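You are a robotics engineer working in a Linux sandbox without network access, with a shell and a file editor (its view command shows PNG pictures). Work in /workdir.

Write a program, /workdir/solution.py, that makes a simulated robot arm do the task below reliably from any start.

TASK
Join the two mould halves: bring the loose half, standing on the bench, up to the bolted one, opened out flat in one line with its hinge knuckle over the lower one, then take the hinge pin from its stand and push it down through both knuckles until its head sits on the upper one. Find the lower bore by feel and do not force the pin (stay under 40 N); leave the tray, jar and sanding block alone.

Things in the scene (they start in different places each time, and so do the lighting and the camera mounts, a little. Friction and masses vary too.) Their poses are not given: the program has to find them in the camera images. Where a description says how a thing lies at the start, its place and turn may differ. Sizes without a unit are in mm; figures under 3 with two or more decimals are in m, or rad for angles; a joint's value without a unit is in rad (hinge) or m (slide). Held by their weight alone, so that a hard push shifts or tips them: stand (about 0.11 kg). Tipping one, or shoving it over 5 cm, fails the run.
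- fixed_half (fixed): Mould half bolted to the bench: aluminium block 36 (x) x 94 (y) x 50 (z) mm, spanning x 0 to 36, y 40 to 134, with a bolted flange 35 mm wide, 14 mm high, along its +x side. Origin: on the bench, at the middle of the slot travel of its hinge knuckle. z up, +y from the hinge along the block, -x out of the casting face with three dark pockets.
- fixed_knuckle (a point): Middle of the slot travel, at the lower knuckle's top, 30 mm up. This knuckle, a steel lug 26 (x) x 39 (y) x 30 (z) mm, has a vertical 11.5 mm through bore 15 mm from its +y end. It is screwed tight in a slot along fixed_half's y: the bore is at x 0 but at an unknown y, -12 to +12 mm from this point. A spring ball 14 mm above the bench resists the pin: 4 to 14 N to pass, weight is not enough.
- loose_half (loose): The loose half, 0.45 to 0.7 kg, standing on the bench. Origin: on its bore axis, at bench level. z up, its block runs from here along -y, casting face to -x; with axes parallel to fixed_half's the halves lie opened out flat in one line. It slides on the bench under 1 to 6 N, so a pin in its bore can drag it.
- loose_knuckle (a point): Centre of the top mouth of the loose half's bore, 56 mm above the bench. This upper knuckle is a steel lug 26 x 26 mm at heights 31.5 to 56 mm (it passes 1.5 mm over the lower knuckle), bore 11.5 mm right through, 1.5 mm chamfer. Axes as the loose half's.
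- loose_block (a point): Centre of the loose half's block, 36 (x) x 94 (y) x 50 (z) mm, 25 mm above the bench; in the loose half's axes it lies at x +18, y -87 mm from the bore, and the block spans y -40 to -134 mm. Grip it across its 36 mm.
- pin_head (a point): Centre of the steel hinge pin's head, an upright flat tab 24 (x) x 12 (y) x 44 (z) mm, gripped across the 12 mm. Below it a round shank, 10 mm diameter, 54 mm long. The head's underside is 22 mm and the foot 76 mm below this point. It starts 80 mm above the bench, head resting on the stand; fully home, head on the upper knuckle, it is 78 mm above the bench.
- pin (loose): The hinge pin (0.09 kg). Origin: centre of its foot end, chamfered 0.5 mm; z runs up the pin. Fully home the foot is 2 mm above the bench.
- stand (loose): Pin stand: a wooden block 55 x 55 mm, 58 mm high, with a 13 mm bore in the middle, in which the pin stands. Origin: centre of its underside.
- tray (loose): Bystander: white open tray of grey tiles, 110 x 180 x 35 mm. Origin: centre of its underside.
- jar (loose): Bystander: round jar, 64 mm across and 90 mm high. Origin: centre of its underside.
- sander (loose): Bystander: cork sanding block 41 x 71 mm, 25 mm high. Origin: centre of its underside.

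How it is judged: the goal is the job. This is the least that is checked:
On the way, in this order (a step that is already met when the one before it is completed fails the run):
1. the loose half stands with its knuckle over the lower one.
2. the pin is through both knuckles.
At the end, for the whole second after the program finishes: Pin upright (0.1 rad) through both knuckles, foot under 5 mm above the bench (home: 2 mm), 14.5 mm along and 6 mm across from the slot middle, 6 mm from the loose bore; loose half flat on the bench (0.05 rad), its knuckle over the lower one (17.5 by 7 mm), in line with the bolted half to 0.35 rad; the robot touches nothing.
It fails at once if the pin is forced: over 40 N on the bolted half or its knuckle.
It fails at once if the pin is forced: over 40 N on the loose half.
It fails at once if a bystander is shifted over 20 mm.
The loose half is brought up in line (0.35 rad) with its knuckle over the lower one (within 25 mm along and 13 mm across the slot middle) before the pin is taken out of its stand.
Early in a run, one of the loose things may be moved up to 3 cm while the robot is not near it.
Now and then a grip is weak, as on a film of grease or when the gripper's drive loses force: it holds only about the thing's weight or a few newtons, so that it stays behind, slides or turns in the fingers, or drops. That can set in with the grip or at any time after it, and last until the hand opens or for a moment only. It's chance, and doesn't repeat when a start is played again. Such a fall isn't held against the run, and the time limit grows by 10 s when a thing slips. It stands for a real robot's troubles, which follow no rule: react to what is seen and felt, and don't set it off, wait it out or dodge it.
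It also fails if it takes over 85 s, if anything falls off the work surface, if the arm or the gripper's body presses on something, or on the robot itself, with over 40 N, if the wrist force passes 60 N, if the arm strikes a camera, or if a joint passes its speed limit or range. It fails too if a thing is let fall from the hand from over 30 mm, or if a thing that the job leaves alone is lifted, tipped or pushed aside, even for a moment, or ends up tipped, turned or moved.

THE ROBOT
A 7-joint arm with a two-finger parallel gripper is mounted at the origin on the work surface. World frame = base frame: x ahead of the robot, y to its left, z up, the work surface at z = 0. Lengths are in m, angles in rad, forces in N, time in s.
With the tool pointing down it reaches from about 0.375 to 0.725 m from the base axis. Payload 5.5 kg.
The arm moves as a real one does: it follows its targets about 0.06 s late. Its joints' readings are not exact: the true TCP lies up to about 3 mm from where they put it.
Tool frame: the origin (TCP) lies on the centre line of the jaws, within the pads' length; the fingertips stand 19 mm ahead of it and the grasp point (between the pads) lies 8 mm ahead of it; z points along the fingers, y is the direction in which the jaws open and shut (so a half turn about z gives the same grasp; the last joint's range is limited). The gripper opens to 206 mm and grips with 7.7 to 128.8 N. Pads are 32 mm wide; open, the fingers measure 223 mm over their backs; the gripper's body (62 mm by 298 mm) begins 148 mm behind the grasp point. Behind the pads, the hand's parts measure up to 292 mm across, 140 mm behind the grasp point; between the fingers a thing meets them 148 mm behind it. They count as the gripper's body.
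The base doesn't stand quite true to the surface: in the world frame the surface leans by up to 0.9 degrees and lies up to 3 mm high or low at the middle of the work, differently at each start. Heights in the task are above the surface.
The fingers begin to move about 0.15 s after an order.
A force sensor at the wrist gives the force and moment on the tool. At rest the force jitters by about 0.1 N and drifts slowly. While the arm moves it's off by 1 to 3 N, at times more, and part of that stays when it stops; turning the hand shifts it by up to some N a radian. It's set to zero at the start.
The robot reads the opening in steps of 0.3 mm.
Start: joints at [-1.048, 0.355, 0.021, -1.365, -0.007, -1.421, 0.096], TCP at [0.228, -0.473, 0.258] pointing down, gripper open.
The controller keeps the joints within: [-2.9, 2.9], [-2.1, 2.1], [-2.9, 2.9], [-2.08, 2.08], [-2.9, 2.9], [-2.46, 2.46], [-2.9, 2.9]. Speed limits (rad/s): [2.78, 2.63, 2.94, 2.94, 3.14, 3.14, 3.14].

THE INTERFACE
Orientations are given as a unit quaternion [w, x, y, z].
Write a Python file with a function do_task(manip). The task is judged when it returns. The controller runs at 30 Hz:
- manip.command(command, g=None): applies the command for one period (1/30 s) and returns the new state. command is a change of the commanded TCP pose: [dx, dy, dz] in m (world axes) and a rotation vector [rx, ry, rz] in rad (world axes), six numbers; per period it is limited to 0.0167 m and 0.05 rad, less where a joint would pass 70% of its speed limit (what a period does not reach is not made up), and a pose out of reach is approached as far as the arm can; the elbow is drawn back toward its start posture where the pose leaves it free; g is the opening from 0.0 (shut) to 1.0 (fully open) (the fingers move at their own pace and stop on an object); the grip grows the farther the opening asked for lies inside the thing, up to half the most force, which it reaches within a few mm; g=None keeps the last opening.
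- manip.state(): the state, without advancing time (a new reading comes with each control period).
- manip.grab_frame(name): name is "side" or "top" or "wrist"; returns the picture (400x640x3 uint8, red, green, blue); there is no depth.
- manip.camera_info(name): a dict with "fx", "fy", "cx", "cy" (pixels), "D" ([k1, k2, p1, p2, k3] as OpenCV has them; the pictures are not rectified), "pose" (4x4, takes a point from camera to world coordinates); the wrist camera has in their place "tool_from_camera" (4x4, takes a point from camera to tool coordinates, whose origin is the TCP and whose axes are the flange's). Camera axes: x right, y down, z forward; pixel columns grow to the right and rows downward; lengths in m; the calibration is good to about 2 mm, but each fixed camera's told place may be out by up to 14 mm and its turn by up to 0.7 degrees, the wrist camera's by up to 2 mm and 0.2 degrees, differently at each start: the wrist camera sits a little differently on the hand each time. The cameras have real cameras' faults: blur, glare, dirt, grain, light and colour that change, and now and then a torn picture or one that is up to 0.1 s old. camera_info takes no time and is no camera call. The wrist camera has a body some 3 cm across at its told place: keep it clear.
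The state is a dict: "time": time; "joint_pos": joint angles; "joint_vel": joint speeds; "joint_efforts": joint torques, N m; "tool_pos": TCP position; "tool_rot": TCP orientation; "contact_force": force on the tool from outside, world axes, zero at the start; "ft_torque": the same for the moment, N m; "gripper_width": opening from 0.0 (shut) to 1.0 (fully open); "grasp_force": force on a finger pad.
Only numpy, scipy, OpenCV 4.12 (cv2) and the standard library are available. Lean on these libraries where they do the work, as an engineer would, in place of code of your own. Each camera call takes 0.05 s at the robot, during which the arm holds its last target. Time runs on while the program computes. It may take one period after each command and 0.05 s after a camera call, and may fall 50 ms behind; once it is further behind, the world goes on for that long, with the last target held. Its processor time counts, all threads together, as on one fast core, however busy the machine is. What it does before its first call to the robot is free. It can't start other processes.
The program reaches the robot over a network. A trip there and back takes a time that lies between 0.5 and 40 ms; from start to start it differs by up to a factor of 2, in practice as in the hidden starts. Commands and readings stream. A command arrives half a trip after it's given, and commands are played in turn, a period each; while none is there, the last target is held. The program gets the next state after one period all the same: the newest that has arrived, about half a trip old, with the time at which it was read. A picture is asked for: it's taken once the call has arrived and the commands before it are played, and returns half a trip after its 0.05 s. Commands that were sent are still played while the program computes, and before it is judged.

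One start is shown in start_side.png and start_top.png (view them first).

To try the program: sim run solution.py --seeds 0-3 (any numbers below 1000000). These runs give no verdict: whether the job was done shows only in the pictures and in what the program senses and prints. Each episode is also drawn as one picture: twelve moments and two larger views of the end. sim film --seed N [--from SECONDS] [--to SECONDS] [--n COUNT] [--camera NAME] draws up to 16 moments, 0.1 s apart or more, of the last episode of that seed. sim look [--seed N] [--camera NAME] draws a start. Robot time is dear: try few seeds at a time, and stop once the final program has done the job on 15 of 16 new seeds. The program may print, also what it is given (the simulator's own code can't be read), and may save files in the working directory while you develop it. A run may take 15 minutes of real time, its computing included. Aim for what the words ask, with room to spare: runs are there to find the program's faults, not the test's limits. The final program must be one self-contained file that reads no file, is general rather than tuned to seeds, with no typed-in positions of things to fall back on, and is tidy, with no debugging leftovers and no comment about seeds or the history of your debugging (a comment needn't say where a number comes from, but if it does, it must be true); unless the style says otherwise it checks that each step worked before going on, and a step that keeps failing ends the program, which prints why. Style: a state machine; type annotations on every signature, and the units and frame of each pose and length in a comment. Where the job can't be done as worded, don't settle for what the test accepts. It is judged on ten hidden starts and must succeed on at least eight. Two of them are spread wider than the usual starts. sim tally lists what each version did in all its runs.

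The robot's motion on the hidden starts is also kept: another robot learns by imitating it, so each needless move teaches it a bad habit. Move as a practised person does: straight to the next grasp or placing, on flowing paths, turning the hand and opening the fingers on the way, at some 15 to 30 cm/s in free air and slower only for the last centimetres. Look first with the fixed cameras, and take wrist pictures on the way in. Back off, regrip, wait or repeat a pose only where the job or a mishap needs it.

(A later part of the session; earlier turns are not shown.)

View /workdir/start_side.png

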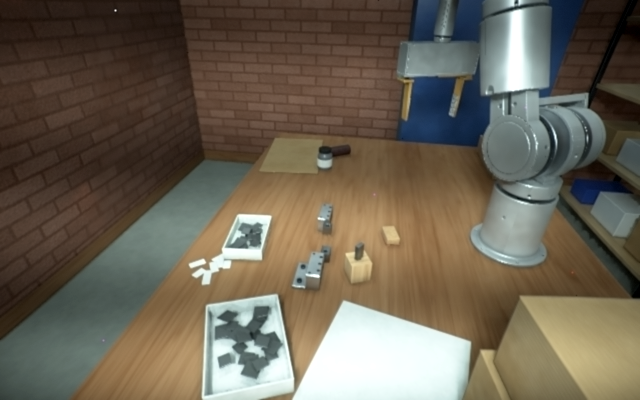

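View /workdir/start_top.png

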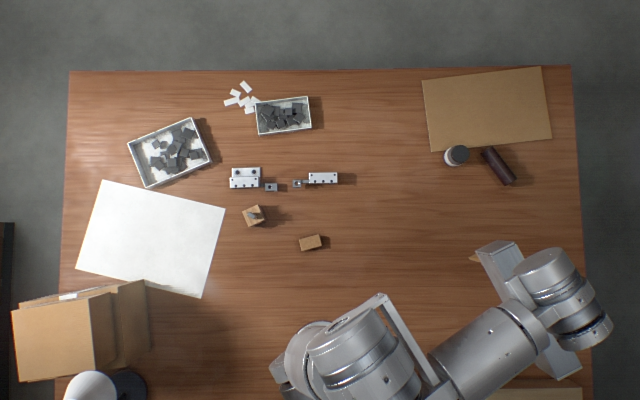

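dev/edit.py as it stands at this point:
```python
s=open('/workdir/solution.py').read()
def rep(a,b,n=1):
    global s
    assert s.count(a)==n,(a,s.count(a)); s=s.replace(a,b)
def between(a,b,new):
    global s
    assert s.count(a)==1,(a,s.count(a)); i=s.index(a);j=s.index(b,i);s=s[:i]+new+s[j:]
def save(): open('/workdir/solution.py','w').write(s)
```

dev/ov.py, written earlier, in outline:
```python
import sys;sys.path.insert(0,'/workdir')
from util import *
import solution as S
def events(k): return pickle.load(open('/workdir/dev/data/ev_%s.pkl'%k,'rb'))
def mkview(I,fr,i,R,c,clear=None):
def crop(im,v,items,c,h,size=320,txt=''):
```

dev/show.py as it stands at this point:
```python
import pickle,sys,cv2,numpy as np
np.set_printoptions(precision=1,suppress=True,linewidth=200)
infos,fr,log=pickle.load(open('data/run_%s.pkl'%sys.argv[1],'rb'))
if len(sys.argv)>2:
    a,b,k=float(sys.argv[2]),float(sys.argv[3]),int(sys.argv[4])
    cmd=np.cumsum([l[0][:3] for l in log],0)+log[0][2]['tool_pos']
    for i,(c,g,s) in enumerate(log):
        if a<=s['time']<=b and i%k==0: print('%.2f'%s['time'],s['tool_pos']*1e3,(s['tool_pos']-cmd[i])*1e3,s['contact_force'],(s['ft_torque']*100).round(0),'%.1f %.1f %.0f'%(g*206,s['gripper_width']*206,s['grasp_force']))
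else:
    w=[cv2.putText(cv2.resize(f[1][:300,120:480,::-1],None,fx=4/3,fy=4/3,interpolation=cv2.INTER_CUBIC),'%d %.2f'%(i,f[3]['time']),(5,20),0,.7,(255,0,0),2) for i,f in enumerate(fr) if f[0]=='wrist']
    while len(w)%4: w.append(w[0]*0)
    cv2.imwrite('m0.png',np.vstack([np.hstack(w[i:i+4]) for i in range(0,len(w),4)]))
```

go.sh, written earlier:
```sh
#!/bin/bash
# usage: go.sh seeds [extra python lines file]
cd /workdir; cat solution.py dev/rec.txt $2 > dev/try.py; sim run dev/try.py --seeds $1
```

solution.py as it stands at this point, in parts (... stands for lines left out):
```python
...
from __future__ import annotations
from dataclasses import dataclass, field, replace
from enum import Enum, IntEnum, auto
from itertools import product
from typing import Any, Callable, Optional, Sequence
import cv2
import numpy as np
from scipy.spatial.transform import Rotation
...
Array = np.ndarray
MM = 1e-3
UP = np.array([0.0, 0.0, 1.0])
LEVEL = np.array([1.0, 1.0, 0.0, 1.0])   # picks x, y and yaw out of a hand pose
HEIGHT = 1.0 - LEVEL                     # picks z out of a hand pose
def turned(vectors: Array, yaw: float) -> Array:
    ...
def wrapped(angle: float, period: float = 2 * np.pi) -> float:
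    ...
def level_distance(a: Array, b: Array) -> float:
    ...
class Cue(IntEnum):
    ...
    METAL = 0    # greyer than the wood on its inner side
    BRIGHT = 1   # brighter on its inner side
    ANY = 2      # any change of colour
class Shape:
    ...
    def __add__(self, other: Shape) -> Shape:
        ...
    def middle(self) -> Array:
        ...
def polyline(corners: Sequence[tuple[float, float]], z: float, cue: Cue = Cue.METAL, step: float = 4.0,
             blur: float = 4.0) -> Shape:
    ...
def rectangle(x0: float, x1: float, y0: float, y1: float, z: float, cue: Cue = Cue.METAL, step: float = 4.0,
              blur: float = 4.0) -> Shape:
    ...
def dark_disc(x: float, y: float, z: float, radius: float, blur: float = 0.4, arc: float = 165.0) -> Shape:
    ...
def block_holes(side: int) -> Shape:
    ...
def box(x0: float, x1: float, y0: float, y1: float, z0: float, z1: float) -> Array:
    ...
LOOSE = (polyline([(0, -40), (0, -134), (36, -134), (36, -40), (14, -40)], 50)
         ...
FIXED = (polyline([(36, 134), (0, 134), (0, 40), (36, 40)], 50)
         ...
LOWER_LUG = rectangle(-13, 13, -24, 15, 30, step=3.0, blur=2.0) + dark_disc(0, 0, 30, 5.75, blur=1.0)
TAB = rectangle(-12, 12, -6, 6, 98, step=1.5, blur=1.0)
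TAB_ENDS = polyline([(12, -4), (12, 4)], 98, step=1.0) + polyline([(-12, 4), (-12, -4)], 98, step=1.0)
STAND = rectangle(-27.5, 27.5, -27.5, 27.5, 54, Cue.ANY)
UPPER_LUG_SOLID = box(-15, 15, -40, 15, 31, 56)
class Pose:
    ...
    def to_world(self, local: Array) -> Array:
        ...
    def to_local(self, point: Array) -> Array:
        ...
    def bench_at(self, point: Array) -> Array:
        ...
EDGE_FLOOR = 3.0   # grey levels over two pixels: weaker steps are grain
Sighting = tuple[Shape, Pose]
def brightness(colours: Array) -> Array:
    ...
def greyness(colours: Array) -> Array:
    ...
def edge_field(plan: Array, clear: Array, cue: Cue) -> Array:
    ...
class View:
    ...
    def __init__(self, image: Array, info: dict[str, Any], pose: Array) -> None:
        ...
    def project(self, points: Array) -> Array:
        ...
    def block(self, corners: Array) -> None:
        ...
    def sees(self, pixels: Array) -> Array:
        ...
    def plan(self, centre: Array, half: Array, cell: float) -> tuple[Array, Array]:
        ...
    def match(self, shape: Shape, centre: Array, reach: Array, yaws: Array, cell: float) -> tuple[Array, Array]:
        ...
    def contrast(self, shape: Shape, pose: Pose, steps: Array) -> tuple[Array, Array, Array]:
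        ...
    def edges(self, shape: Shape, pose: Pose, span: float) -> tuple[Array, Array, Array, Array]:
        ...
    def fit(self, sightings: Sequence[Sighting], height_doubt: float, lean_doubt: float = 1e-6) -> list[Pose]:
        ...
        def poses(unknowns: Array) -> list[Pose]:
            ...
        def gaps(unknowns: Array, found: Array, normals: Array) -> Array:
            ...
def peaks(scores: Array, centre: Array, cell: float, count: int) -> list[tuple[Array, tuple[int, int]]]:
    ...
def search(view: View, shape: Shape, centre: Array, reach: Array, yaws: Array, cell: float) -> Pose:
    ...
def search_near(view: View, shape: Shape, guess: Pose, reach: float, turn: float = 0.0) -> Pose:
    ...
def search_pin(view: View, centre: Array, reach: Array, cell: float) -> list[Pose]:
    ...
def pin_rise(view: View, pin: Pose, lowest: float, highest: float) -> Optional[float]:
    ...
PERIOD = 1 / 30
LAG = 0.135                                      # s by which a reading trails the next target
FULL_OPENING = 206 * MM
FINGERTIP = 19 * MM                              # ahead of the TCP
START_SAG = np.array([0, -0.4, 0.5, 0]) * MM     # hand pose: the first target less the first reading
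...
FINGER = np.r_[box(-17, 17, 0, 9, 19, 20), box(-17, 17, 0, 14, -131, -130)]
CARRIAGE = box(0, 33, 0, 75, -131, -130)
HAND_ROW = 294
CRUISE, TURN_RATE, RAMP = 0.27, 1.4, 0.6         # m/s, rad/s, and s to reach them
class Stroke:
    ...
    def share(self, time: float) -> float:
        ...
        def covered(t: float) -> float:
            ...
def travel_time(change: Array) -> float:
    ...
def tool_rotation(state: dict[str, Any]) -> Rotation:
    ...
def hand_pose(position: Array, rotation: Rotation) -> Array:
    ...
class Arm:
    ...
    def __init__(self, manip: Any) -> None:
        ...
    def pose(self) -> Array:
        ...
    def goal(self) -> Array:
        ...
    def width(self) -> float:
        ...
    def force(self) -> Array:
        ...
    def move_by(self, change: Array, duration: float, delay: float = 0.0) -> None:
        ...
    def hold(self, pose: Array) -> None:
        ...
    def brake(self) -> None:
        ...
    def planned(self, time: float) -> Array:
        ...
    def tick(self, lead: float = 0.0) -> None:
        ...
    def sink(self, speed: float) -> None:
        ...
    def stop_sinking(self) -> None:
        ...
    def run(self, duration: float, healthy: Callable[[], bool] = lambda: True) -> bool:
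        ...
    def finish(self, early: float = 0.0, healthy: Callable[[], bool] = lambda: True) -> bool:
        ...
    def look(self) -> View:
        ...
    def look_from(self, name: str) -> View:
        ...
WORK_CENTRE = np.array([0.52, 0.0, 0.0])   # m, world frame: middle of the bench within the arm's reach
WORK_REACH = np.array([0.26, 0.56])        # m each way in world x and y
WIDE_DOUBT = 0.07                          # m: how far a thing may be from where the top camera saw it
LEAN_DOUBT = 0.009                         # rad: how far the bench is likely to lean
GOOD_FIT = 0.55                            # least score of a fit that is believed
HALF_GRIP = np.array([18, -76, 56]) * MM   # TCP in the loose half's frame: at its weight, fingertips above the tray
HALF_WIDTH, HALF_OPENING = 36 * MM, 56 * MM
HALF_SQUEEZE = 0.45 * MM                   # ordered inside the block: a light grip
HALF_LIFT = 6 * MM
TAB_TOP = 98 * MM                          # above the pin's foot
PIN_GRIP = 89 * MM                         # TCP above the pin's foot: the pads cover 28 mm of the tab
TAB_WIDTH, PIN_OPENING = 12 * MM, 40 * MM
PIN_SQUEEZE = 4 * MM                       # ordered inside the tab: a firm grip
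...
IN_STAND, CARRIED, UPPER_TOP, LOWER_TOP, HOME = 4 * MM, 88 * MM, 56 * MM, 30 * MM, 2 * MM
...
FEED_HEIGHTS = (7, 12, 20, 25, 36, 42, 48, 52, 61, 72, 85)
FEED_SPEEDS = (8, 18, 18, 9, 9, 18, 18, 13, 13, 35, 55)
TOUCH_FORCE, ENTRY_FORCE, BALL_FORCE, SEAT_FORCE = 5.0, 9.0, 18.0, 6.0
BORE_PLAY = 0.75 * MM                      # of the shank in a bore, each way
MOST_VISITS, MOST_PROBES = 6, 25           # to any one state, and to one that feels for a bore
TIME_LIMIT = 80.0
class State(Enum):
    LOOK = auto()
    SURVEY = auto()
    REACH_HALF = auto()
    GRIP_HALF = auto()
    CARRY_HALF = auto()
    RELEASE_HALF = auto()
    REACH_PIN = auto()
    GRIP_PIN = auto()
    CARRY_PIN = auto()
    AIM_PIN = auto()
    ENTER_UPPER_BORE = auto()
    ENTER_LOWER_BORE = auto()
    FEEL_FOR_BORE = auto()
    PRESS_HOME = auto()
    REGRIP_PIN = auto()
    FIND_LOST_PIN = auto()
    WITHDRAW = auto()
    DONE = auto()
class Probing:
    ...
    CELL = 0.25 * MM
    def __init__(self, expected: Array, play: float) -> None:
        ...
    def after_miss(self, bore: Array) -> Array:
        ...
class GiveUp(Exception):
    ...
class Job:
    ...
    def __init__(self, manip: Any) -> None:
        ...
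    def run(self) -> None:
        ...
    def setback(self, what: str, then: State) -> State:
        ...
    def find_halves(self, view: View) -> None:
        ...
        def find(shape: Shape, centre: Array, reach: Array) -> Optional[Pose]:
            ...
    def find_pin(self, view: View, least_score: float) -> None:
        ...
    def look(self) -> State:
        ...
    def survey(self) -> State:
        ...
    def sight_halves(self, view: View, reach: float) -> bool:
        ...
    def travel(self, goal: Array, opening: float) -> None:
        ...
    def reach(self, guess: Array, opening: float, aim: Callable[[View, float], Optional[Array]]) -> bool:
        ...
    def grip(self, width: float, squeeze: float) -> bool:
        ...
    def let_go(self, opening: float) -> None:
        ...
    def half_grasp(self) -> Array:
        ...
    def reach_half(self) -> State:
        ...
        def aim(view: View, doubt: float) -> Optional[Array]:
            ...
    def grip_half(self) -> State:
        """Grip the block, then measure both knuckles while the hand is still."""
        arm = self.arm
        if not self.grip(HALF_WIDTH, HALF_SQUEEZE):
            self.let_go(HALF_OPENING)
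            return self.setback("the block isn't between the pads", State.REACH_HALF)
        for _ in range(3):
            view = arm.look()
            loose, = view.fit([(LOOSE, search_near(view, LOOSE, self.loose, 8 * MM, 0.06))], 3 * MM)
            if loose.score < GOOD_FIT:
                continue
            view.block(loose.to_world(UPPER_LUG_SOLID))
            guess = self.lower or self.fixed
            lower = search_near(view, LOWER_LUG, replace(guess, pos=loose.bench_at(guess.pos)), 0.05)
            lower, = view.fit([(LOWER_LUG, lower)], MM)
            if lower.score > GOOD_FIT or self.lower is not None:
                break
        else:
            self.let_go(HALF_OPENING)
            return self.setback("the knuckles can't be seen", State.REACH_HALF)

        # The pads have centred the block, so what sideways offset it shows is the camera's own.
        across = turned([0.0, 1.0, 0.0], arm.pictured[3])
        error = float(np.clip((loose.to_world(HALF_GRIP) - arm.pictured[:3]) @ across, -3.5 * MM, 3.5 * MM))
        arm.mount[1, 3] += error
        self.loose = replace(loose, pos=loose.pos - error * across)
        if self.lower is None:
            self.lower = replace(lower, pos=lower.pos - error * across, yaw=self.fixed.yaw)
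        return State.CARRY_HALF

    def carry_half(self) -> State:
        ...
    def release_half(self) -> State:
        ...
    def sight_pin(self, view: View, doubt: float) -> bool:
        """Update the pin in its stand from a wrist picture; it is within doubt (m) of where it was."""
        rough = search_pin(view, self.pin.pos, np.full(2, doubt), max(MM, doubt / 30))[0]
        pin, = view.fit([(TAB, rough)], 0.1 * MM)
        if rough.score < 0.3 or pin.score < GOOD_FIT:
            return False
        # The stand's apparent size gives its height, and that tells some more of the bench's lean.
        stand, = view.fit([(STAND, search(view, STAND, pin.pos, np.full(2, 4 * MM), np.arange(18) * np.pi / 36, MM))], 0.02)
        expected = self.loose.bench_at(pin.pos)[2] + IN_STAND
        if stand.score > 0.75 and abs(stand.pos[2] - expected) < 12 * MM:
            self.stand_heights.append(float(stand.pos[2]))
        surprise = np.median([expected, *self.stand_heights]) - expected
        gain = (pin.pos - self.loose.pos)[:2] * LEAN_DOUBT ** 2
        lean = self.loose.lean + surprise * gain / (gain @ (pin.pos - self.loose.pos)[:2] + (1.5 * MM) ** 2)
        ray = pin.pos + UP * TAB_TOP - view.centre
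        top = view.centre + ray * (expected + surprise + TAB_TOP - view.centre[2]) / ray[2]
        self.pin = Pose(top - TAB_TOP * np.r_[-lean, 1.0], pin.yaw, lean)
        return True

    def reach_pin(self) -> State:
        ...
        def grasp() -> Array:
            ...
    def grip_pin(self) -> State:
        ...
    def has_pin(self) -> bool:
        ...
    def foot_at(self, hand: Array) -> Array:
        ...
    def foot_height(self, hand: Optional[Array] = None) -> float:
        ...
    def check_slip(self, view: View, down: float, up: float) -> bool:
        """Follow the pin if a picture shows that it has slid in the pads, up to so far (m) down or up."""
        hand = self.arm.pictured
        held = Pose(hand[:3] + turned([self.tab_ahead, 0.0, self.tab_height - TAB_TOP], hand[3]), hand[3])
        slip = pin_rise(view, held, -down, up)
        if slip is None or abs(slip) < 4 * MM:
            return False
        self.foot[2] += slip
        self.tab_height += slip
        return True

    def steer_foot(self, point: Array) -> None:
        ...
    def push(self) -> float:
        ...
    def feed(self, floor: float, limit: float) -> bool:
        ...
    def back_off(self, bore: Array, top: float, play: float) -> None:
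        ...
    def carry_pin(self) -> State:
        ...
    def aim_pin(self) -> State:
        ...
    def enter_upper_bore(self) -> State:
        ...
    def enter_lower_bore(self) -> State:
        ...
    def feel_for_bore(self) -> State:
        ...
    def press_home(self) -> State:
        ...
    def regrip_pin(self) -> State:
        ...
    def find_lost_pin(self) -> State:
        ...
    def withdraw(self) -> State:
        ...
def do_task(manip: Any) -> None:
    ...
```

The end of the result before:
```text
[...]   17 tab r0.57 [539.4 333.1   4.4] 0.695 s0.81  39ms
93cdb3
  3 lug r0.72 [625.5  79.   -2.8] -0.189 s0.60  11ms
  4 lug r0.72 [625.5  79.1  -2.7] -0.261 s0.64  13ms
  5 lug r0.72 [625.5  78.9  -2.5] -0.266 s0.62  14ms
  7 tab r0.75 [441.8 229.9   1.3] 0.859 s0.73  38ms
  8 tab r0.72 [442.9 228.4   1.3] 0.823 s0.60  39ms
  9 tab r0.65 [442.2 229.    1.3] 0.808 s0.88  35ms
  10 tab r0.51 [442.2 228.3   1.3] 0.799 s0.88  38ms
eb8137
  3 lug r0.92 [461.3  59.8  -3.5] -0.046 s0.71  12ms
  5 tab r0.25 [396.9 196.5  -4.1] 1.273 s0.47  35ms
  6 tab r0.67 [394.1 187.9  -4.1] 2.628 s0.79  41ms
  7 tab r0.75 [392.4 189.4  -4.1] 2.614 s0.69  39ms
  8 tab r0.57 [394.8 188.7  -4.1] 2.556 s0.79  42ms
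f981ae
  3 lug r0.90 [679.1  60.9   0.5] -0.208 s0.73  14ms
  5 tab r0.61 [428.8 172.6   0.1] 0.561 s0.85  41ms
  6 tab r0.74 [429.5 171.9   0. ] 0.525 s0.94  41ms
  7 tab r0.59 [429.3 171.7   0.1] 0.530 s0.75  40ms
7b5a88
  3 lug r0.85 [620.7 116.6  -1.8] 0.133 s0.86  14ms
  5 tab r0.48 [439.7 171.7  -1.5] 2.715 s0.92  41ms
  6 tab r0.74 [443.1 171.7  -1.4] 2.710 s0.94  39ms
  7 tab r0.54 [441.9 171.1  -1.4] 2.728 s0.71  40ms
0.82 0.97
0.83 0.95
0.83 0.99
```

```bash
cd /workdir/dev; python3 - <<'E'
from edit import *
rep("if rough.score < 0.3 or pin.score < GOOD_FIT:","if (rough.score + pin.score) / 2 < 0.5:")
rep("abs(slip) < 4 * MM","abs(slip) < 5 * MM")
rep('''            lower = search_near(view, LOWER_LUG, replace(guess, pos=loose.bench_at(guess.pos)), 0.05)
            lower, = view.fit([(LOWER_LUG, lower)], MM)
            if lower.score > GOOD_FIT or self.lower is not None:''','''            rough = search_near(view, LOWER_LUG, replace(guess, pos=loose.bench_at(guess.pos)), 0.05)
            lower, = view.fit([(LOWER_LUG, rough)], MM)
            if (rough.score + lower.score) / 2 > GOOD_FIT or self.lower is not None:''')
save()
E
cd ..; dev/go.sh 0; dev/go.sh 3-6
```

```text
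seed 0: ran (22.37 s, 0.37 s of it while the program computed)
  peaks (forces smoothed over 0.04 s; joint_speed as a share of its limit): {'wrist_N': 16.75, 'joint_speed': 0.32}
  printed:
       pic0 ? [571.1  -3.8  -0.2] -0.261 r0.58 s0.88 [-0. -0.]
       pic0 L [569.5 -76.9  -0.4] -0.226 r0.64 s0.98 [-0.  0.]
    0.0 look dFz 0..0 
       pic1 L [565.7 -76.2   2. ] -0.211 r0.79 s0.83 [-0. -0.]
       pic2 L [565.5 -78.    2. ] -0.220 r0.82 s0.95 [-0. -0.]
    0.0 reach_half dFz -2..2 
       pic3 L [566.1 -77.8   1.8] -0.220 r0.65 s0.86 [ 0. -0.]
       pic3 lug [567.7   0.4   1.8] -0.245 r0.88 s0.71 [-0.  0.]
    4.1 grip_half dFz -6..4 grip 18 mounty -0.6
    4.7 carry_half dFz -10..12 
       pic4 L [567.6   0.3   2.9] -0.261 r0.76 s0.86 [-0. -0.]
       pic4 L [567.5   0.1   2.4] -0.261 r0.86 s0.86 | F [565.9  -6.6   2.4] -0.237 r0.54 s0.77 [-1.4 -2.3]
    6.6 release_half dFz -22..4 placed [ 0.4 -0.4  0.6] slot 7.2
       pic5 tab [538.5 337.6   5.7] 0.657 r0.71 s0.46 [0. 0.]
       pic5 stand [540.6 336.1  11.4] 0.244 r0.67 s0.73 [-0. -0.]
       pic6 tab [539.7 333.5   5.7] 0.678 r0.47 s0.85 [0. 0.]
       pic6 stand [540.6 335.2  11.3] 0.253 r0.55 s0.98 [-0. -0.]
    7.0 reach_pin dFz -2..3 
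       pic7 tab [540.3 333.4   8.5] 0.648 r0.48 s0.62 [0. 0.]
       pic7 stand [540.5 335.3  10.2] 0.254 r0.39 s0.92 [ 0. -0.]
    10.7 grip_pin dFz -1..0 foot [  0.6   0.  -86.8] h 8.5
    11.3 carry_pin dFz -1..1 
       rise -1.5
       pic8 L [567.1   1.5   2.1] -0.262 r0.67 s0.89 | F [565.4  -5.4   2.1] -0.241 r0.89 s0.89 [1.2 2.2]
    13.7 aim_pin dFz -1..2 foot [  0.6   0.  -86.8] h 69.8
       rise -1.5
       pic9 L [566.5   1.    2.3] -0.259 r0.66 s0.88 | F [565.4  -5.8   2.3] -0.236 r0.87 s0.87 [-0.6 -0.2]
    14.5 enter_upper_bore dFz -1..1 foot [  0.6   0.  -86.8] h 46.8
       rise -2.5
       pic10 L [566.9   1.1   2.2] -0.262 r0.60 s0.87 | F [565.8  -5.6   2.2] -0.235 r0.86 s0.82 [1.  2.2]
    16.1 enter_lower_bore dFz -0..0 foot [  0.9  -0.3 -86.8] h 45.1
    16.2 feel_for_bore dFz -0..1 foot [  0.9  -0.3 -86.8] h 22.8
       rise -3.0
    18.3 press_home dFz -0..7 foot [  0.9  -0.3 -86.8] h 2.8
    20.0 withdraw dFz -9..0 
    done: the pin is home
    KEY dfb932
seed 0 drawn, picture: /workdir/pics/film_9_0.png
1 run
seed 3: ran (22.9 s, 0.31 s of it while the program computed)
  peaks (forces smoothed over 0.04 s; joint_speed as a share of its limit): {'wrist_N': 28.38, 'joint_speed': 0.58}
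  printed:
       pic0 ? [462.8  59.4  -0.2] -0.006 r0.63 s0.82 [-0. -0.]
       pic0 L [457.8 -17.   -0.2] 0.099 r0.62 s0.97 [-0.  0.]
    0.0 look dFz 0..0 
       pic1 L [457.7  -5.6  -3. ] 0.107 r0.90 s0.82 [-0.  0.]
       pic2 L [457.8  -7.1  -3.1] 0.101 r0.90 s0.77 [ 0. -0.]
    0.0 reach_half dFz -2..2 
       pic3 L [458.2  -6.9  -3.8] 0.100 r0.65 s0.84 [ 0. -0.]
       pic3 lug [461.3  59.8  -3.9] -0.035 r0.92 s0.79 [0. 0.]
    4.3 grip_half dFz -5..8 grip 18 mounty -0.1
    5.0 carry_half dFz -14..7 
       pic4 L [461.4  59.5  -3.3] -0.006 r0.73 s0.64 [ 0. -0.]
       pic4 L [461.5  59.1  -4.3] -0.005 r0.64 s0.65 | F [461.7  68.9  -4.4] -0.012 r0.43 s0.68 [ 3.2 -5.7]
    6.9 release_half dFz -17..2 placed [ 0.3 -0.7 -0.5] slot -9.1
       pic5 tab [449.3 169.3  -1.3] 1.348 r0.26 s0.33 [-0.  0.]
       pic6 tab [393.6 188.   -1.3] 2.681 r0.76 s0.75 [-0.  0.]
       pic6 stand [396.3 187.7   0.2] 1.246 r0.60 s1.00 [0. 0.]
       pic7 tab [395.2 188.1  -0.5] 2.619 r0.72 s0.69 [-0.  0.]
       pic7 stand [396.3 188.7  -1.2] 1.248 r0.60 s0.93 [0. 0.]
    7.3 reach_pin dFz -2..2 
       pic8 tab [395.6 188.2  -1.2] 2.597 r0.43 s0.81 [ 0. -0.]
       pic8 stand [396.6 187.8   1.7] 1.256 r0.34 s1.00 [0. 0.]
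    11.5 grip_pin dFz 0..18 foot [  1.2  -0.  -87.6] h 3.4
    12.1 carry_pin dFz -20..12 
       rise -0.5
       pic9 L [461.7  59.5  -2.7] -0.006 r0.86 s0.94 | F [462.   68.8  -2.7] -0.011 r0.84 s0.86 [0.4 2.5]
    13.8 aim_pin dFz 0..1 foot [  1.2  -0.  -87.6] h 69.4
       rise -0.5
       pic10 L [461.7  59.1  -3.4] -0.006 r0.79 s0.85 | F [462.1  68.5  -3.4] -0.006 r0.85 s0.78 [-0.6  0.1]
    14.6 enter_upper_bore dFz -0..1 foot [  1.2  -0.  -87.6] h 46.8
       rise -1.0
       pic11 L [461.6  59.   -3.4] -0.005 r0.72 s0.85 | F [462.2  68.4  -3.4] -0.005 r0.83 s0.76 [-0.3 -1.2]
    16.3 enter_lower_bore dFz 0..0 foot [  1.1  -0.  -87.6] h 44.7
    16.4 feel_for_bore dFz -1..0 foot [  1.1  -0.  -87.6] h 22.8
       rise -1.0
    18.6 press_home dFz -0..10 foot [  1.1  -0.  -87.6] h 0.8
    20.5 withdraw dFz -12..0 
    done: the pin is home
    KEY eb8137
seed 4: ran (22.72 s, 0.26 s of it while the program computed)
  peaks (forces smoothed over 0.04 s; joint_speed as a share of its limit): {'wrist_N': 16.87, 'joint_speed': 0.46}
  printed:
       pic0 ? [668.4  61.5  -0.4] -0.235 r0.64 s0.94 [-0. -0.]
       pic0 L [651.3   6.   -0.8] -0.042 r0.63 s0.97 [-0.  0.]
    0.0 look dFz 0..0 
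       pic1 L [661.9   1.4   2. ] -0.033 r0.85 s0.79 [-0. -0.]
       pic2 L [662.5   0.7  -1.2] -0.028 r0.89 s0.73 [-0.  0.]
    0.0 reach_half dFz -2..2 
       pic3 L [662.2   1.2   0.7] -0.024 r0.61 s0.79 [-0. -0.]
       pic3 lug [679.3  60.8   0.7] -0.222 r0.90 s0.73 [ 0. -0.]
    4.4 grip_half dFz -4..1 grip 19 mounty -0.4
    5.0 carry_half dFz -1..11 
       pic4 L [679.5  60.8   0.5] -0.235 r0.76 s0.77 [-0. -0.]
       pic4 L [679.2  60.4  -0.4] -0.235 r0.77 s0.75 | F [679.   58.   -0.4] -0.213 r0.52 s0.66 [-4.3 -4.6]
    6.9 release_half dFz -6..15 placed [ 0.3 -0.4 -1. ] slot 2.7
       pic5 tab [430.3 172.9   4.1] 0.540 r0.67 s0.90 [0. 0.]
       pic5 stand [429.2 172.1   3.1] -0.015 r0.41 s0.92 [ 0. -0.]
       pic6 tab [430.2 172.4   3.6] 0.502 r0.67 s0.85 [0. 0.]
       pic6 stand [430.3 171.7   4. ] -0.020 r0.45 s0.95 [ 0. -0.]
    7.3 reach_pin dFz -2..2 
       pic7 tab [430.6 171.9   4. ] 0.561 r0.51 s0.60 [ 0. -0.]
       pic7 stand [430.4 172.    5.8] -0.024 r0.41 s0.95 [-0.  0.]
    10.6 grip_pin dFz -0..1 foot [ -0.4  -0.  -88.5] h 3.4
    11.2 carry_pin dFz -2..2 
       rise 0.0
       pic8 L [680.6  59.3  -0.5] -0.240 r0.82 s0.90 | F [680.2  57.1  -0.5] -0.217 r0.92 s0.91 [-4.2 -7.1]
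    13.4 aim_pin dFz -1..1 foot [ -0.4  -0.  -88.5] h 70.0
       rise 0.0
       pic9 L [679.9  59.5  -0.9] -0.238 r0.77 s0.84 | F [679.7  57.5  -0.9] -0.213 r0.89 s0.91 [-2.3 -6.5]
    14.1 enter_upper_bore dFz -1..1 foot [ -0.4  -0.  -88.5] h 46.5
       rise 0.0
       pic10 L [680.1  59.7  -0.7] -0.236 r0.71 s0.86 | F [679.9  57.5  -0.7] -0.212 r0.88 s0.89 [-2.1 -8. ]
    15.7 enter_lower_bore dFz -0..0 foot [ -0.4   0.2 -88.5] h 44.9
    15.8 feel_for_bore dFz -1..0 foot [ -0.4   0.2 -88.5] h 22.9
       rise -0.5
    18.2 press_home dFz -0..7 foot [ -0.4   0.2 -88.5] h -0.4
    20.3 withdraw dFz -9..0 
    done: the pin is home
    KEY f981ae
seed 5: ran (21.41 s, 0.42 s of it while the program computed)
  peaks (forces smoothed over 0.04 s; joint_speed as a share of its limit): {'wrist_N': 20.06, 'joint_speed': 0.62}
  printed:
       pic0 ? [493.7  31.6  -0.1] -0.106 r0.57 s0.46 [0. 0.]
    0.0 s: a half isn't in the top picture; next LOOK
    0.0 look dFz 0..0 
       pic1 ? [498.2  42.1  -0.4] -0.147 r0.58 s0.83 [-0. -0.]
       pic1 L [482.6 -34.8  -0.8] -0.368 r0.64 s0.97 [0. 0.]
    0.0 look dFz 0..0 
       pic2 L [483.5 -35.7  -1.3] -0.360 r0.92 s0.89 [ 0. -0.]
       pic3 L [483.3 -35.4  -6.3] -0.360 r0.91 s0.91 [0. 0.]
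    0.0 reach_half dFz -2..2 
       pic4 L [484.2 -35.8  -4.1] -0.361 r0.62 s0.83 [-0.  0.]
       pic4 lug [496.8  32.9  -4.1] -0.149 r0.88 s0.80 [-0.  0.]
    4.2 grip_half dFz -4..1 grip 18 mounty -0.7
    4.8 carry_half dFz -2..14 
       pic5 L [495.9  32.2  -3.1] -0.148 r0.68 s0.72 [-0.  0.]
       pic5 L [495.9  32.4  -2.8] -0.149 r0.72 s0.73 | F [497.2  43.3  -2.7] -0.140 r0.42 s0.83 [-1.6  2.9]
    6.5 release_half dFz -15..14 placed [-0.3 -0.8  1.4] slot -10.2
       pic6 tab [404.9 132.9   1.7] 2.898 r0.66 s0.83 [ 0. -0.]
       pic6 stand [406.2 132.9   3.2] -0.018 r0.37 s0.92 [0. 0.]
       pic7 tab [406.7 131.2   2.5] 3.007 r0.65 s0.73 [ 0. -0.]
       pic7 stand [407.2 131.3   5.1] -0.024 r0.53 s0.96 [0. 0.]
    6.9 reach_pin dFz -2..2 
       pic8 tab [405.7 131.6   3.2] 2.947 r0.36 s0.81 [ 0. -0.]
       pic8 stand [410.7 127.9   3. ] 0.185 r0.19 s0.59 [-0. -0.]
    10.1 grip_pin dFz -0..2 foot [ -1.9   0.  -88.6] h 7.4
    10.8 carry_pin dFz -4..1 
       rise -3.0
       pic9 L [497.6  30.7  -1.6] -0.151 r0.87 s0.96 | F [499.   40.9  -1.5] -0.135 r0.88 s0.84 [0.4 7.7]
    12.4 aim_pin dFz -2..0 foot [ -1.9   0.  -88.6] h 69.7
       rise -3.5
       pic10 L [497.5  30.5  -1.4] -0.149 r0.78 s0.88 | F [499.   40.7  -1.3] -0.136 r0.90 s0.88 [1.3 8.4]
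    13.2 enter_upper_bore dFz -0..1 foot [ -1.9   0.  -88.6] h 46.8
       rise -3.0
       pic11 L [497.6  30.5  -1.3] -0.149 r0.74 s0.84 | F [499.1  40.7  -1.2] -0.136 r0.87 s0.84 [1.4 8. ]
    14.8 enter_lower_bore dFz 0..0 foot [ -1.8   0.3 -88.6] h 44.9
    14.9 feel_for_bore dFz -1..1 foot [ -1.8   0.3 -88.6] h 22.7
       rise -3.5
    17.0 press_home dFz -1..8 foot [ -1.8   0.3 -88.6] h 0.1
    19.0 withdraw dFz -11..0 
    done: the pin is home
    KEY 0214a8
seed 6: ran (25.11 s, 0.41 s of it while the program computed)
  peaks (forces smoothed over 0.04 s; joint_speed as a share of its limit): {'wrist_N': 16.98, 'joint_speed': 0.62}
  printed:
       pic0 ? [544.7  51.8  -0.4] -0.104 r0.58 s0.90 [-0. -0.]
       pic0 L [544.3 -15.7  -0.7] -0.000 r0.61 s0.96 [-0.  0.]
    0.0 look dFz 0..0 
       pic1 L [544.9  -4.6  -1.2] 0.030 r0.69 s0.62 [-0. -0.]
       pic2 L [544.2 -11.4   3.5] -0.007 r0.82 s0.88 [-0. -0.]
    0.0 reach_half dFz -2..2 
       pic3 L [545.  -10.9   2.9] -0.007 r0.56 s0.82 [-0.  0.]
       pic3 lug [545.5  67.6   2.9] -0.104 r0.88 s0.88 [0. 0.]
    4.3 grip_half dFz -5..1 grip 18 mounty -0.9
    5.0 carry_half dFz -4..20 
       pic4 L [545.   67.5   3.9] -0.102 r0.66 s0.79 [-0. -0.]
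       pic4 L [544.9  67.3   3.6] -0.102 r0.79 s0.79 | F [544.5  55.3   3.6] -0.097 r0.59 s0.78 [-2.9 -1.6]
    6.9 release_half dFz -22..3 placed [ 0.2 -0.2  0.7] slot 12.2
       pic5 tab [368.  259.4   7.8] 2.369 r0.37 s1.00 [-0.  0.]
       pic5 stand [366.9 258.9   8.5] 1.318 r0.31 s0.90 [-0.  0.]
       pic6 tab [370.5 258.    8.1] 2.303 r0.63 s0.88 [-0.  0.]
       pic6 stand [369.5 258.   10. ] 1.310 r0.59 s0.94 [0. 0.]
    7.3 reach_pin dFz -3..2 
       pic7 tab [370.2 258.    8.5] 2.301 r0.43 s0.83 [-0.  0.]
       pic7 stand [369.2 257.8  10.2] 1.293 r0.35 s0.88 [0. 0.]
    11.2 grip_pin dFz -0..17 foot [  0.3  -0.  -86.8] h 6.3
    11.9 carry_pin dFz -9..2 
       rise 0.0
       pic8 L [545.4  67.7   4.6] -0.103 r0.84 s0.92 | F [544.8  55.6   4.6] -0.095 r0.83 s0.85 [-2.7 -3. ]
    14.0 aim_pin dFz -0..2 foot [  0.3  -0.  -86.8] h 69.0
       rise 0.0
       pic9 L [545.5  67.4   3.9] -0.104 r0.72 s0.87 | F [545.2  55.4   4. ] -0.092 r0.77 s0.79 [-2.7 -3.6]
    14.8 enter_upper_bore dFz -0..1 foot [  0.3  -0.  -86.8] h 46.7
       rise 0.0
       pic10 L [545.4  67.6   3.7] -0.104 r0.70 s0.85 | F [545.3  55.5   3.7] -0.091 r0.80 s0.77 [-2.6 -0.3]
    16.4 enter_lower_bore dFz -0..0 foot [ -0.3  -0.1 -86.8] h 44.8
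    18.9 s: the pin met the lower knuckle; next FEEL_FOR_BORE
    16.6 feel_for_bore dFz -1..10 foot [  0.7  -0.1 -85.5] h 31.3
    18.9 feel_for_bore dFz -0..4 foot [  0.7  -0.1 -85.5] h 22.7
       rise 0.0
    20.9 press_home dFz -1..8 foot [  0.7  -0.1 -85.5] h 1.6
    22.7 withdraw dFz -10..0 
    done: the pin is home
    KEY 5f722a
seed 3 drawn, picture: /workdir/pics/film_13_3.png
seed 4 drawn, picture: /workdir/pics/film_13_4.png
seed 5 drawn, picture: /workdir/pics/film_13_5.png
seed 6 drawn, picture: /workdir/pics/film_13_6.png
4 run
```

```bash
cd /workdir/dev; python3 - <<'E'
from ov import *
np.set_printoptions(precision=1,suppress=True,linewidth=200)
for k in ['dfb932','eb8137','f981ae','0214a8','5f722a']:
    I,fr,log=load(k);st={e[1]:e[2:] for e in events(k) if e[0]=='state'}
    t=np.array([l[2]['time'] for l in log]);P=np.array([l[2]['tool_pos'] for l in log]);C=np.cumsum([l[0][:3] for l in log],0)+fr[0][2]['tool_pos']+S.START_SAG[:3]
    e=(P[3:]-C[:-3])*1e3;t=t[3:]
    f=lambda a,b:np.median(e[(t>a)&(t<b)],0)
    J=np.abs([l[2]['joint_vel'] for l in log])/[2.78,2.63,2.94,2.94,3.14,3.14,3.14]
    print(k,'griphalf',f(*st['grip_half']),'grippin',f(*st['grip_pin']),'upper',f(st['enter_upper_bore'][1]-.4,st['enter_upper_bore'][1]),'press',f(*st['press_home']),'J',J.max(0).round(2)*100)
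E
python3 show.py 5f722a 11.2 12.4 2;  python3 show.py 5f722a 18.2 20 2; python3 show.py 5f722a 6.0 7.3 2; sim film --seed 6 --from 13 --to 25 --n 12 --camera side
```

View /workdir/pics/film_13_6.png

```text
dfb932 griphalf [-1.1  0.4 -1.1] grippin [ 0.2 -0.3 -0.5] upper [ 0.2  0.  -0.4] press [-0.   0.1 -0.4] J [18. 10.  9. 12.  6. 17. 27.]
eb8137 griphalf [-1.2  0.1 -1. ] grippin [-0.   0.1 -0.6] upper [ 0.1  0.1 -0.2] press [ 0.1 -0.6 -0.1] J [21. 12.  7. 15.  3. 19. 53.]
f981ae griphalf [-1.1  0.2 -1.4] grippin [-0.1  0.2 -0.4] upper [-0.  0. -1.] press [ 0.1  0.1 -0.3] J [19. 18. 10. 29.  8. 14. 37.]
0214a8 griphalf [-1.1  0.2 -0.9] grippin [ 0.2 -0.3 -0.4] upper [ 0.2 -0.  -0.3] press [-0.2 -0.3 -0.3] J [20. 11.  8. 16.  3. 18. 56.]
5f722a griphalf [-1.   0.3 -1.2] grippin [-0.2  0.3 -1. ] upper [ 0.3 -0.2 -0.2] press [-0.  -0.4 -0.3] J [23. 10. 10. 13.  5. 17. 56.]
11.22 [370.1 256.5 101. ] [-0.4 -1.8  2.7] [-1.   0.2 -0.5] [-0.  3. -1.] 40.0 40.1 0
11.29 [370.3 256.7  98.5] [-0.2 -1.6  1.2] [-1.3  0.  -0.2] [-1.  3. -2.] 40.0 40.1 0
11.36 [370.6 257.   97.3] [ 0.  -1.2  0.3] [-1.   0.1 -0.3] [-1.  3. -1.] 40.0 40.1 0
11.43 [370.6 257.5  97. ] [ 0.1 -0.8 -0. ] [-1.4  0.2  0.1] [-1.  3. -1.] 8.0 40.1 0
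11.58 [370.4 258.2  96.7] [-0.1 -0.  -0.3] [-0.9  0.2  0.1] [ 1.  2. -1.] 8.0 40.1 0
11.65 [370.3 258.2  96.6] [-0.2 -0.1 -0.4] [-1.  -0.   0.1] [-2.  2. -2.] 8.0 31.3 0
11.72 [370.  258.2  96.3] [-0.6 -0.1 -0.7] [-0.6  0.3  0.4] [-0.  2. -1.] 8.0 16.6 0
11.78 [369.6 258.2  96. ] [-0.9 -0.  -1. ] [-1.7  0.2 16.4] [ 1. 27. -1.] 8.0 11.8 64
11.85 [369.8 258.3  96.1] [-0.8 -0.  -0.9] [-2.6 -0.7  9.2] [-33.  62.  -1.] 8.0 11.8 64
11.92 [369.7 258.3  96.1] [-0.8 -0.  -0.9] [-1.1  0.6  7.5] [13. 14. -0.] 8.0 11.8 64
11.98 [369.8 258.3  96.1] [-0.7 -0.  -1.3] [-2.2  0.4  8.2] [ 5. 39. -1.] 8.0 11.8 64
12.05 [369.8 258.3  96.1] [-0.7 -0.  -2.7] [-1.5  0.5  1.1] [ 2. 17. -2.] 8.0 11.8 64
12.12 [370.1 258.3  96.5] [-0.4  0.  -5.1] [-1.3  0.3 -1.1] [ 1.  3. -0.] 8.0 11.8 64
12.18 [370.7 258.2  98. ] [ 0.2 -0.1 -8.4] [ 0.4  1.4 -1.5] [ 11. -14.  -1.] 8.0 11.8 64
12.25 [368.9 256.4 101. ] [ -1.6  -1.9 -11.8] [-1.3 -0.9 -2.5] [ 5.  5. -1.] 8.0 11.8 64
12.32 [367.7 255.3 106.7] [ -2.8  -3.  -14.2] [-1.1 -0.3 -2.2] [-3.  7. -1.] 8.0 11.8 64
12.38 [368.4 255.7 115.1] [ -2.1  -2.5 -15.1] [-0.9 -0.4 -1.7] [-3.  6. -1.] 8.0 11.8 64
18.20 [547.2  67.4 118.7] [ 0.4 -0.6 -0.4] [-4.1  1.   7.3] [28. 64. -3.] 8.0 11.8 64
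18.27 [547.3  67.5 118.7] [ 0.4 -0.6 -1.5] [-4.3  0.6  7.6] [22. 79. -5.] 8.0 11.8 64
18.33 [547.3  67.5 118.7] [ 0.5 -0.6 -2.3] [-4.8  0.6  8.3] [23. 99. -3.] 8.0 11.8 64
18.40 [547.4  67.5 118.7] [ 0.5 -0.6 -2.5] [-5.7  0.3  5.6] [  4. 129.  -3.] 8.0 11.8 64
18.47 [547.1  67.5 118.6] [ 0.3 -0.5 -2.6] [-5.4  0.3 -0.7] [ -9. 126.  -4.] 8.0 11.8 64
18.53 [546.8  67.5 118.6] [-0.1 -0.6 -2.6] [-3.3  0.7 -0.7] [ 7. 48. -4.] 8.0 11.8 64
18.60 [546.6  67.3 118.6] [-0.3 -0.8 -2.6] [-2.   0.3 -1. ] [ 0. 10. -4.] 8.0 11.8 64
18.67 [546.2  67.1 118.6] [-0.7 -0.9 -2.6] [-2.2  0.1 -0.8] [-1.  6. -5.] 8.0 11.8 64
18.73 [545.8  67.1 118.6] [-1.  -0.9 -2.6] [-1.7  0.4 -0.9] [10. -3. -5.] 8.0 11.8 64
18.80 [545.8  67.2 119. ] [-1.  -0.9 -2.2] [-2.3  0.5 -0.8] [-1.  7. -3.] 8.0 11.8 64
18.87 [546.2  67.2 119.7] [-0.7 -0.8 -1.5] [-2.5  0.2 -1.1] [-0.  8. -4.] 8.0 11.8 64
18.93 [546.7  67.3 120.5] [-0.2 -0.8 -0.7] [-2.3 -0.  -0.8] [-1.  6. -4.] 8.0 11.8 64
19.00 [547.   67.4 121. ] [ 0.2 -0.7 -0.2] [-2.5  0.1 -0.6] [ 1.  6. -5.] 8.0 11.8 64
19.07 [547.1  67.5 121.3] [ 0.4 -0.7  0.1] [-2.5  0.3 -0.7] [ 3. 17. -3.] 8.0 11.8 64
19.13 [547.2  67.5 121.5] [ 0.6 -0.7  0.3] [-2.6  0.2 -0.8] [ 2. 23. -3.] 8.0 11.8 64
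19.20 [547.2  67.6 121.6] [ 0.9 -0.7  0.6] [-2.6  0.3 -1. ] [ 1. 21. -4.] 8.0 11.8 64
19.27 [547.3  67.7 121.8] [ 1.2 -0.8  1.5] [-2.7  0.4 -1. ] [ 0. 21. -4.] 8.0 11.8 64
19.33 [547.4  67.7 122. ] [ 1.4 -0.8  2.2] [-2.4  0.4 -0.8] [-0. 21. -4.] 8.0 11.8 64
19.40 [547.4  67.8 121.9] [ 1.4 -0.8  2.2] [-2.4  0.3 -0.6] [-1. 18. -4.] 8.0 11.8 64
19.47 [547.1  67.7 121.8] [ 1.1 -0.8  2.1] [-2.   0.3 -0.7] [-1.  6. -4.] 8.0 11.8 64
19.53 [546.4  67.7 121.4] [ 0.4 -0.8  2. ] [-2.3  0.2 -0.8] [-1.  6. -4.] 8.0 11.8 64
19.60 [546.   67.7 120.9] [ 0.  -0.8  2. ] [-2.1  0.1 -0.4] [-1.  9. -3.] 8.0 11.8 64
19.67 [546.1  67.9 120.4] [ 0.1 -0.7  2. ] [-2.1  0.1 -0.6] [-0.  6. -4.] 8.0 11.8 64
19.73 [546.2  68.  120. ] [ 0.3 -0.6  2. ] [-1.9  0.1 -0.6] [-1.  8. -3.] 8.0 11.8 64
19.80 [546.3  68.  119.6] [ 0.3 -0.5  2.1] [-1.9  0.3 -1. ] [-1.  8. -4.] 8.0 11.8 64
19.87 [546.4  68.1 119.4] [ 0.5 -0.4  2.1] [-1.7  0.4 -0.5] [-2. 10. -4.] 8.0 11.8 64
19.93 [546.5  68.2 119.2] [ 0.6 -0.4  2.1] [-2.6 -0.1  1.4] [-6. 20. -3.] 8.0 11.8 64
20.00 [546.6  68.2 119. ] [ 0.6 -0.3  2.1] [-2.8  0.2  2.7] [-9. 40. -4.] 8.0 11.8 64
6.03 [552.  -31.3  65.2] [-1.5 -9.2  1.7] [-4.6 -5.4 -5.8] [ -7.  14. -23.] 35.6 35.8 18
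6.09 [553.1 -23.7  65.2] [-0.9 -6.7  2.1] [-4.7 -4.9 -4.1] [ -4.   8. -24.] 35.6 35.8 18
6.16 [553.7 -17.7  65.3] [-0.6 -4.3  2.2] [-4.  -3.9 -5.7] [ -1.   8. -23.] 35.6 35.8 18
6.22 [553.7 -13.5  65.3] [-0.9 -2.3  2.2] [-4.6 -4.2 -5. ] [ -1.  13. -23.] 35.6 35.8 18
6.29 [553.3 -11.1  65.1] [-1.4 -0.9  2. ] [-4.1 -4.1 -4.8] [ -4.  12. -24.] 35.6 35.8 18
6.36 [553.  -10.3  64.5] [-1.7 -0.3  1.8] [-4.4 -4.2 -5.6] [ -8.  18. -24.] 35.6 35.8 18
6.42 [553.2 -10.4  64. ] [-1.5 -0.5  1.8] [-4.8 -4.5 -5.3] [-14.  22. -24.] 35.6 35.8 18
6.49 [553.9 -10.9  63.3] [-0.8 -1.   1.7] [-4.2 -4.9 -5.5] [-19.  11. -25.] 35.6 35.8 18
6.56 [554.4 -11.3  62.6] [-0.3 -1.4  1.5] [-4.3 -5.5 -5.7] [-21.  10. -24.] 35.6 35.8 18
6.62 [554.5 -11.4  61.8] [-0.3 -1.5  1.2] [-4.3 -5.5 -5.8] [-20.  11. -23.] 35.6 35.8 18
6.69 [554.4 -11.3  61.1] [-0.3 -1.4  1.1] [-4.4 -5.3 -5.7] [-19.  13. -23.] 35.6 35.8 18
6.76 [554.4 -11.   60.5] [-0.3 -1.   1. ] [-4.2 -5.  -6. ] [-17.  13. -23.] 35.6 35.8 18
6.83 [554.5 -10.7  60. ] [-0.2 -0.8  1. ] [-4.2 -5.  -5.4] [-16.  13. -23.] 35.6 35.8 18
6.89 [554.7 -10.5  59.6] [-0.  -0.6  1.1] [-4.3 -5.  -4.6] [-11.  19. -23.] 35.6 35.8 18
6.96 [554.8 -10.5  59.4] [ 0.1 -0.6  0.5] [-9.9 -3.2 20.6] [ 30. 198. -29.] 56.0 35.8 18
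7.10 [555.  -10.5  59.5] [ 0.3 -0.6  0.6] [-4.4 -5.3 -4.7] [-26.  14. -23.] 56.0 35.8 18
7.17 [555.  -10.3  59.5] [ 0.3 -0.4  0.6] [-4.6 -5.3  0. ] [-18.  17. -24.] 56.0 41.5 0
7.23 [555.  -10.1  59.5] [ 0.3 -0.2  0.6] [-4.2 -5.1  0.1] [-17.  12. -24.] 56.0 51.9 0
picture: /workdir/dev/pics/part_0_6.png
```

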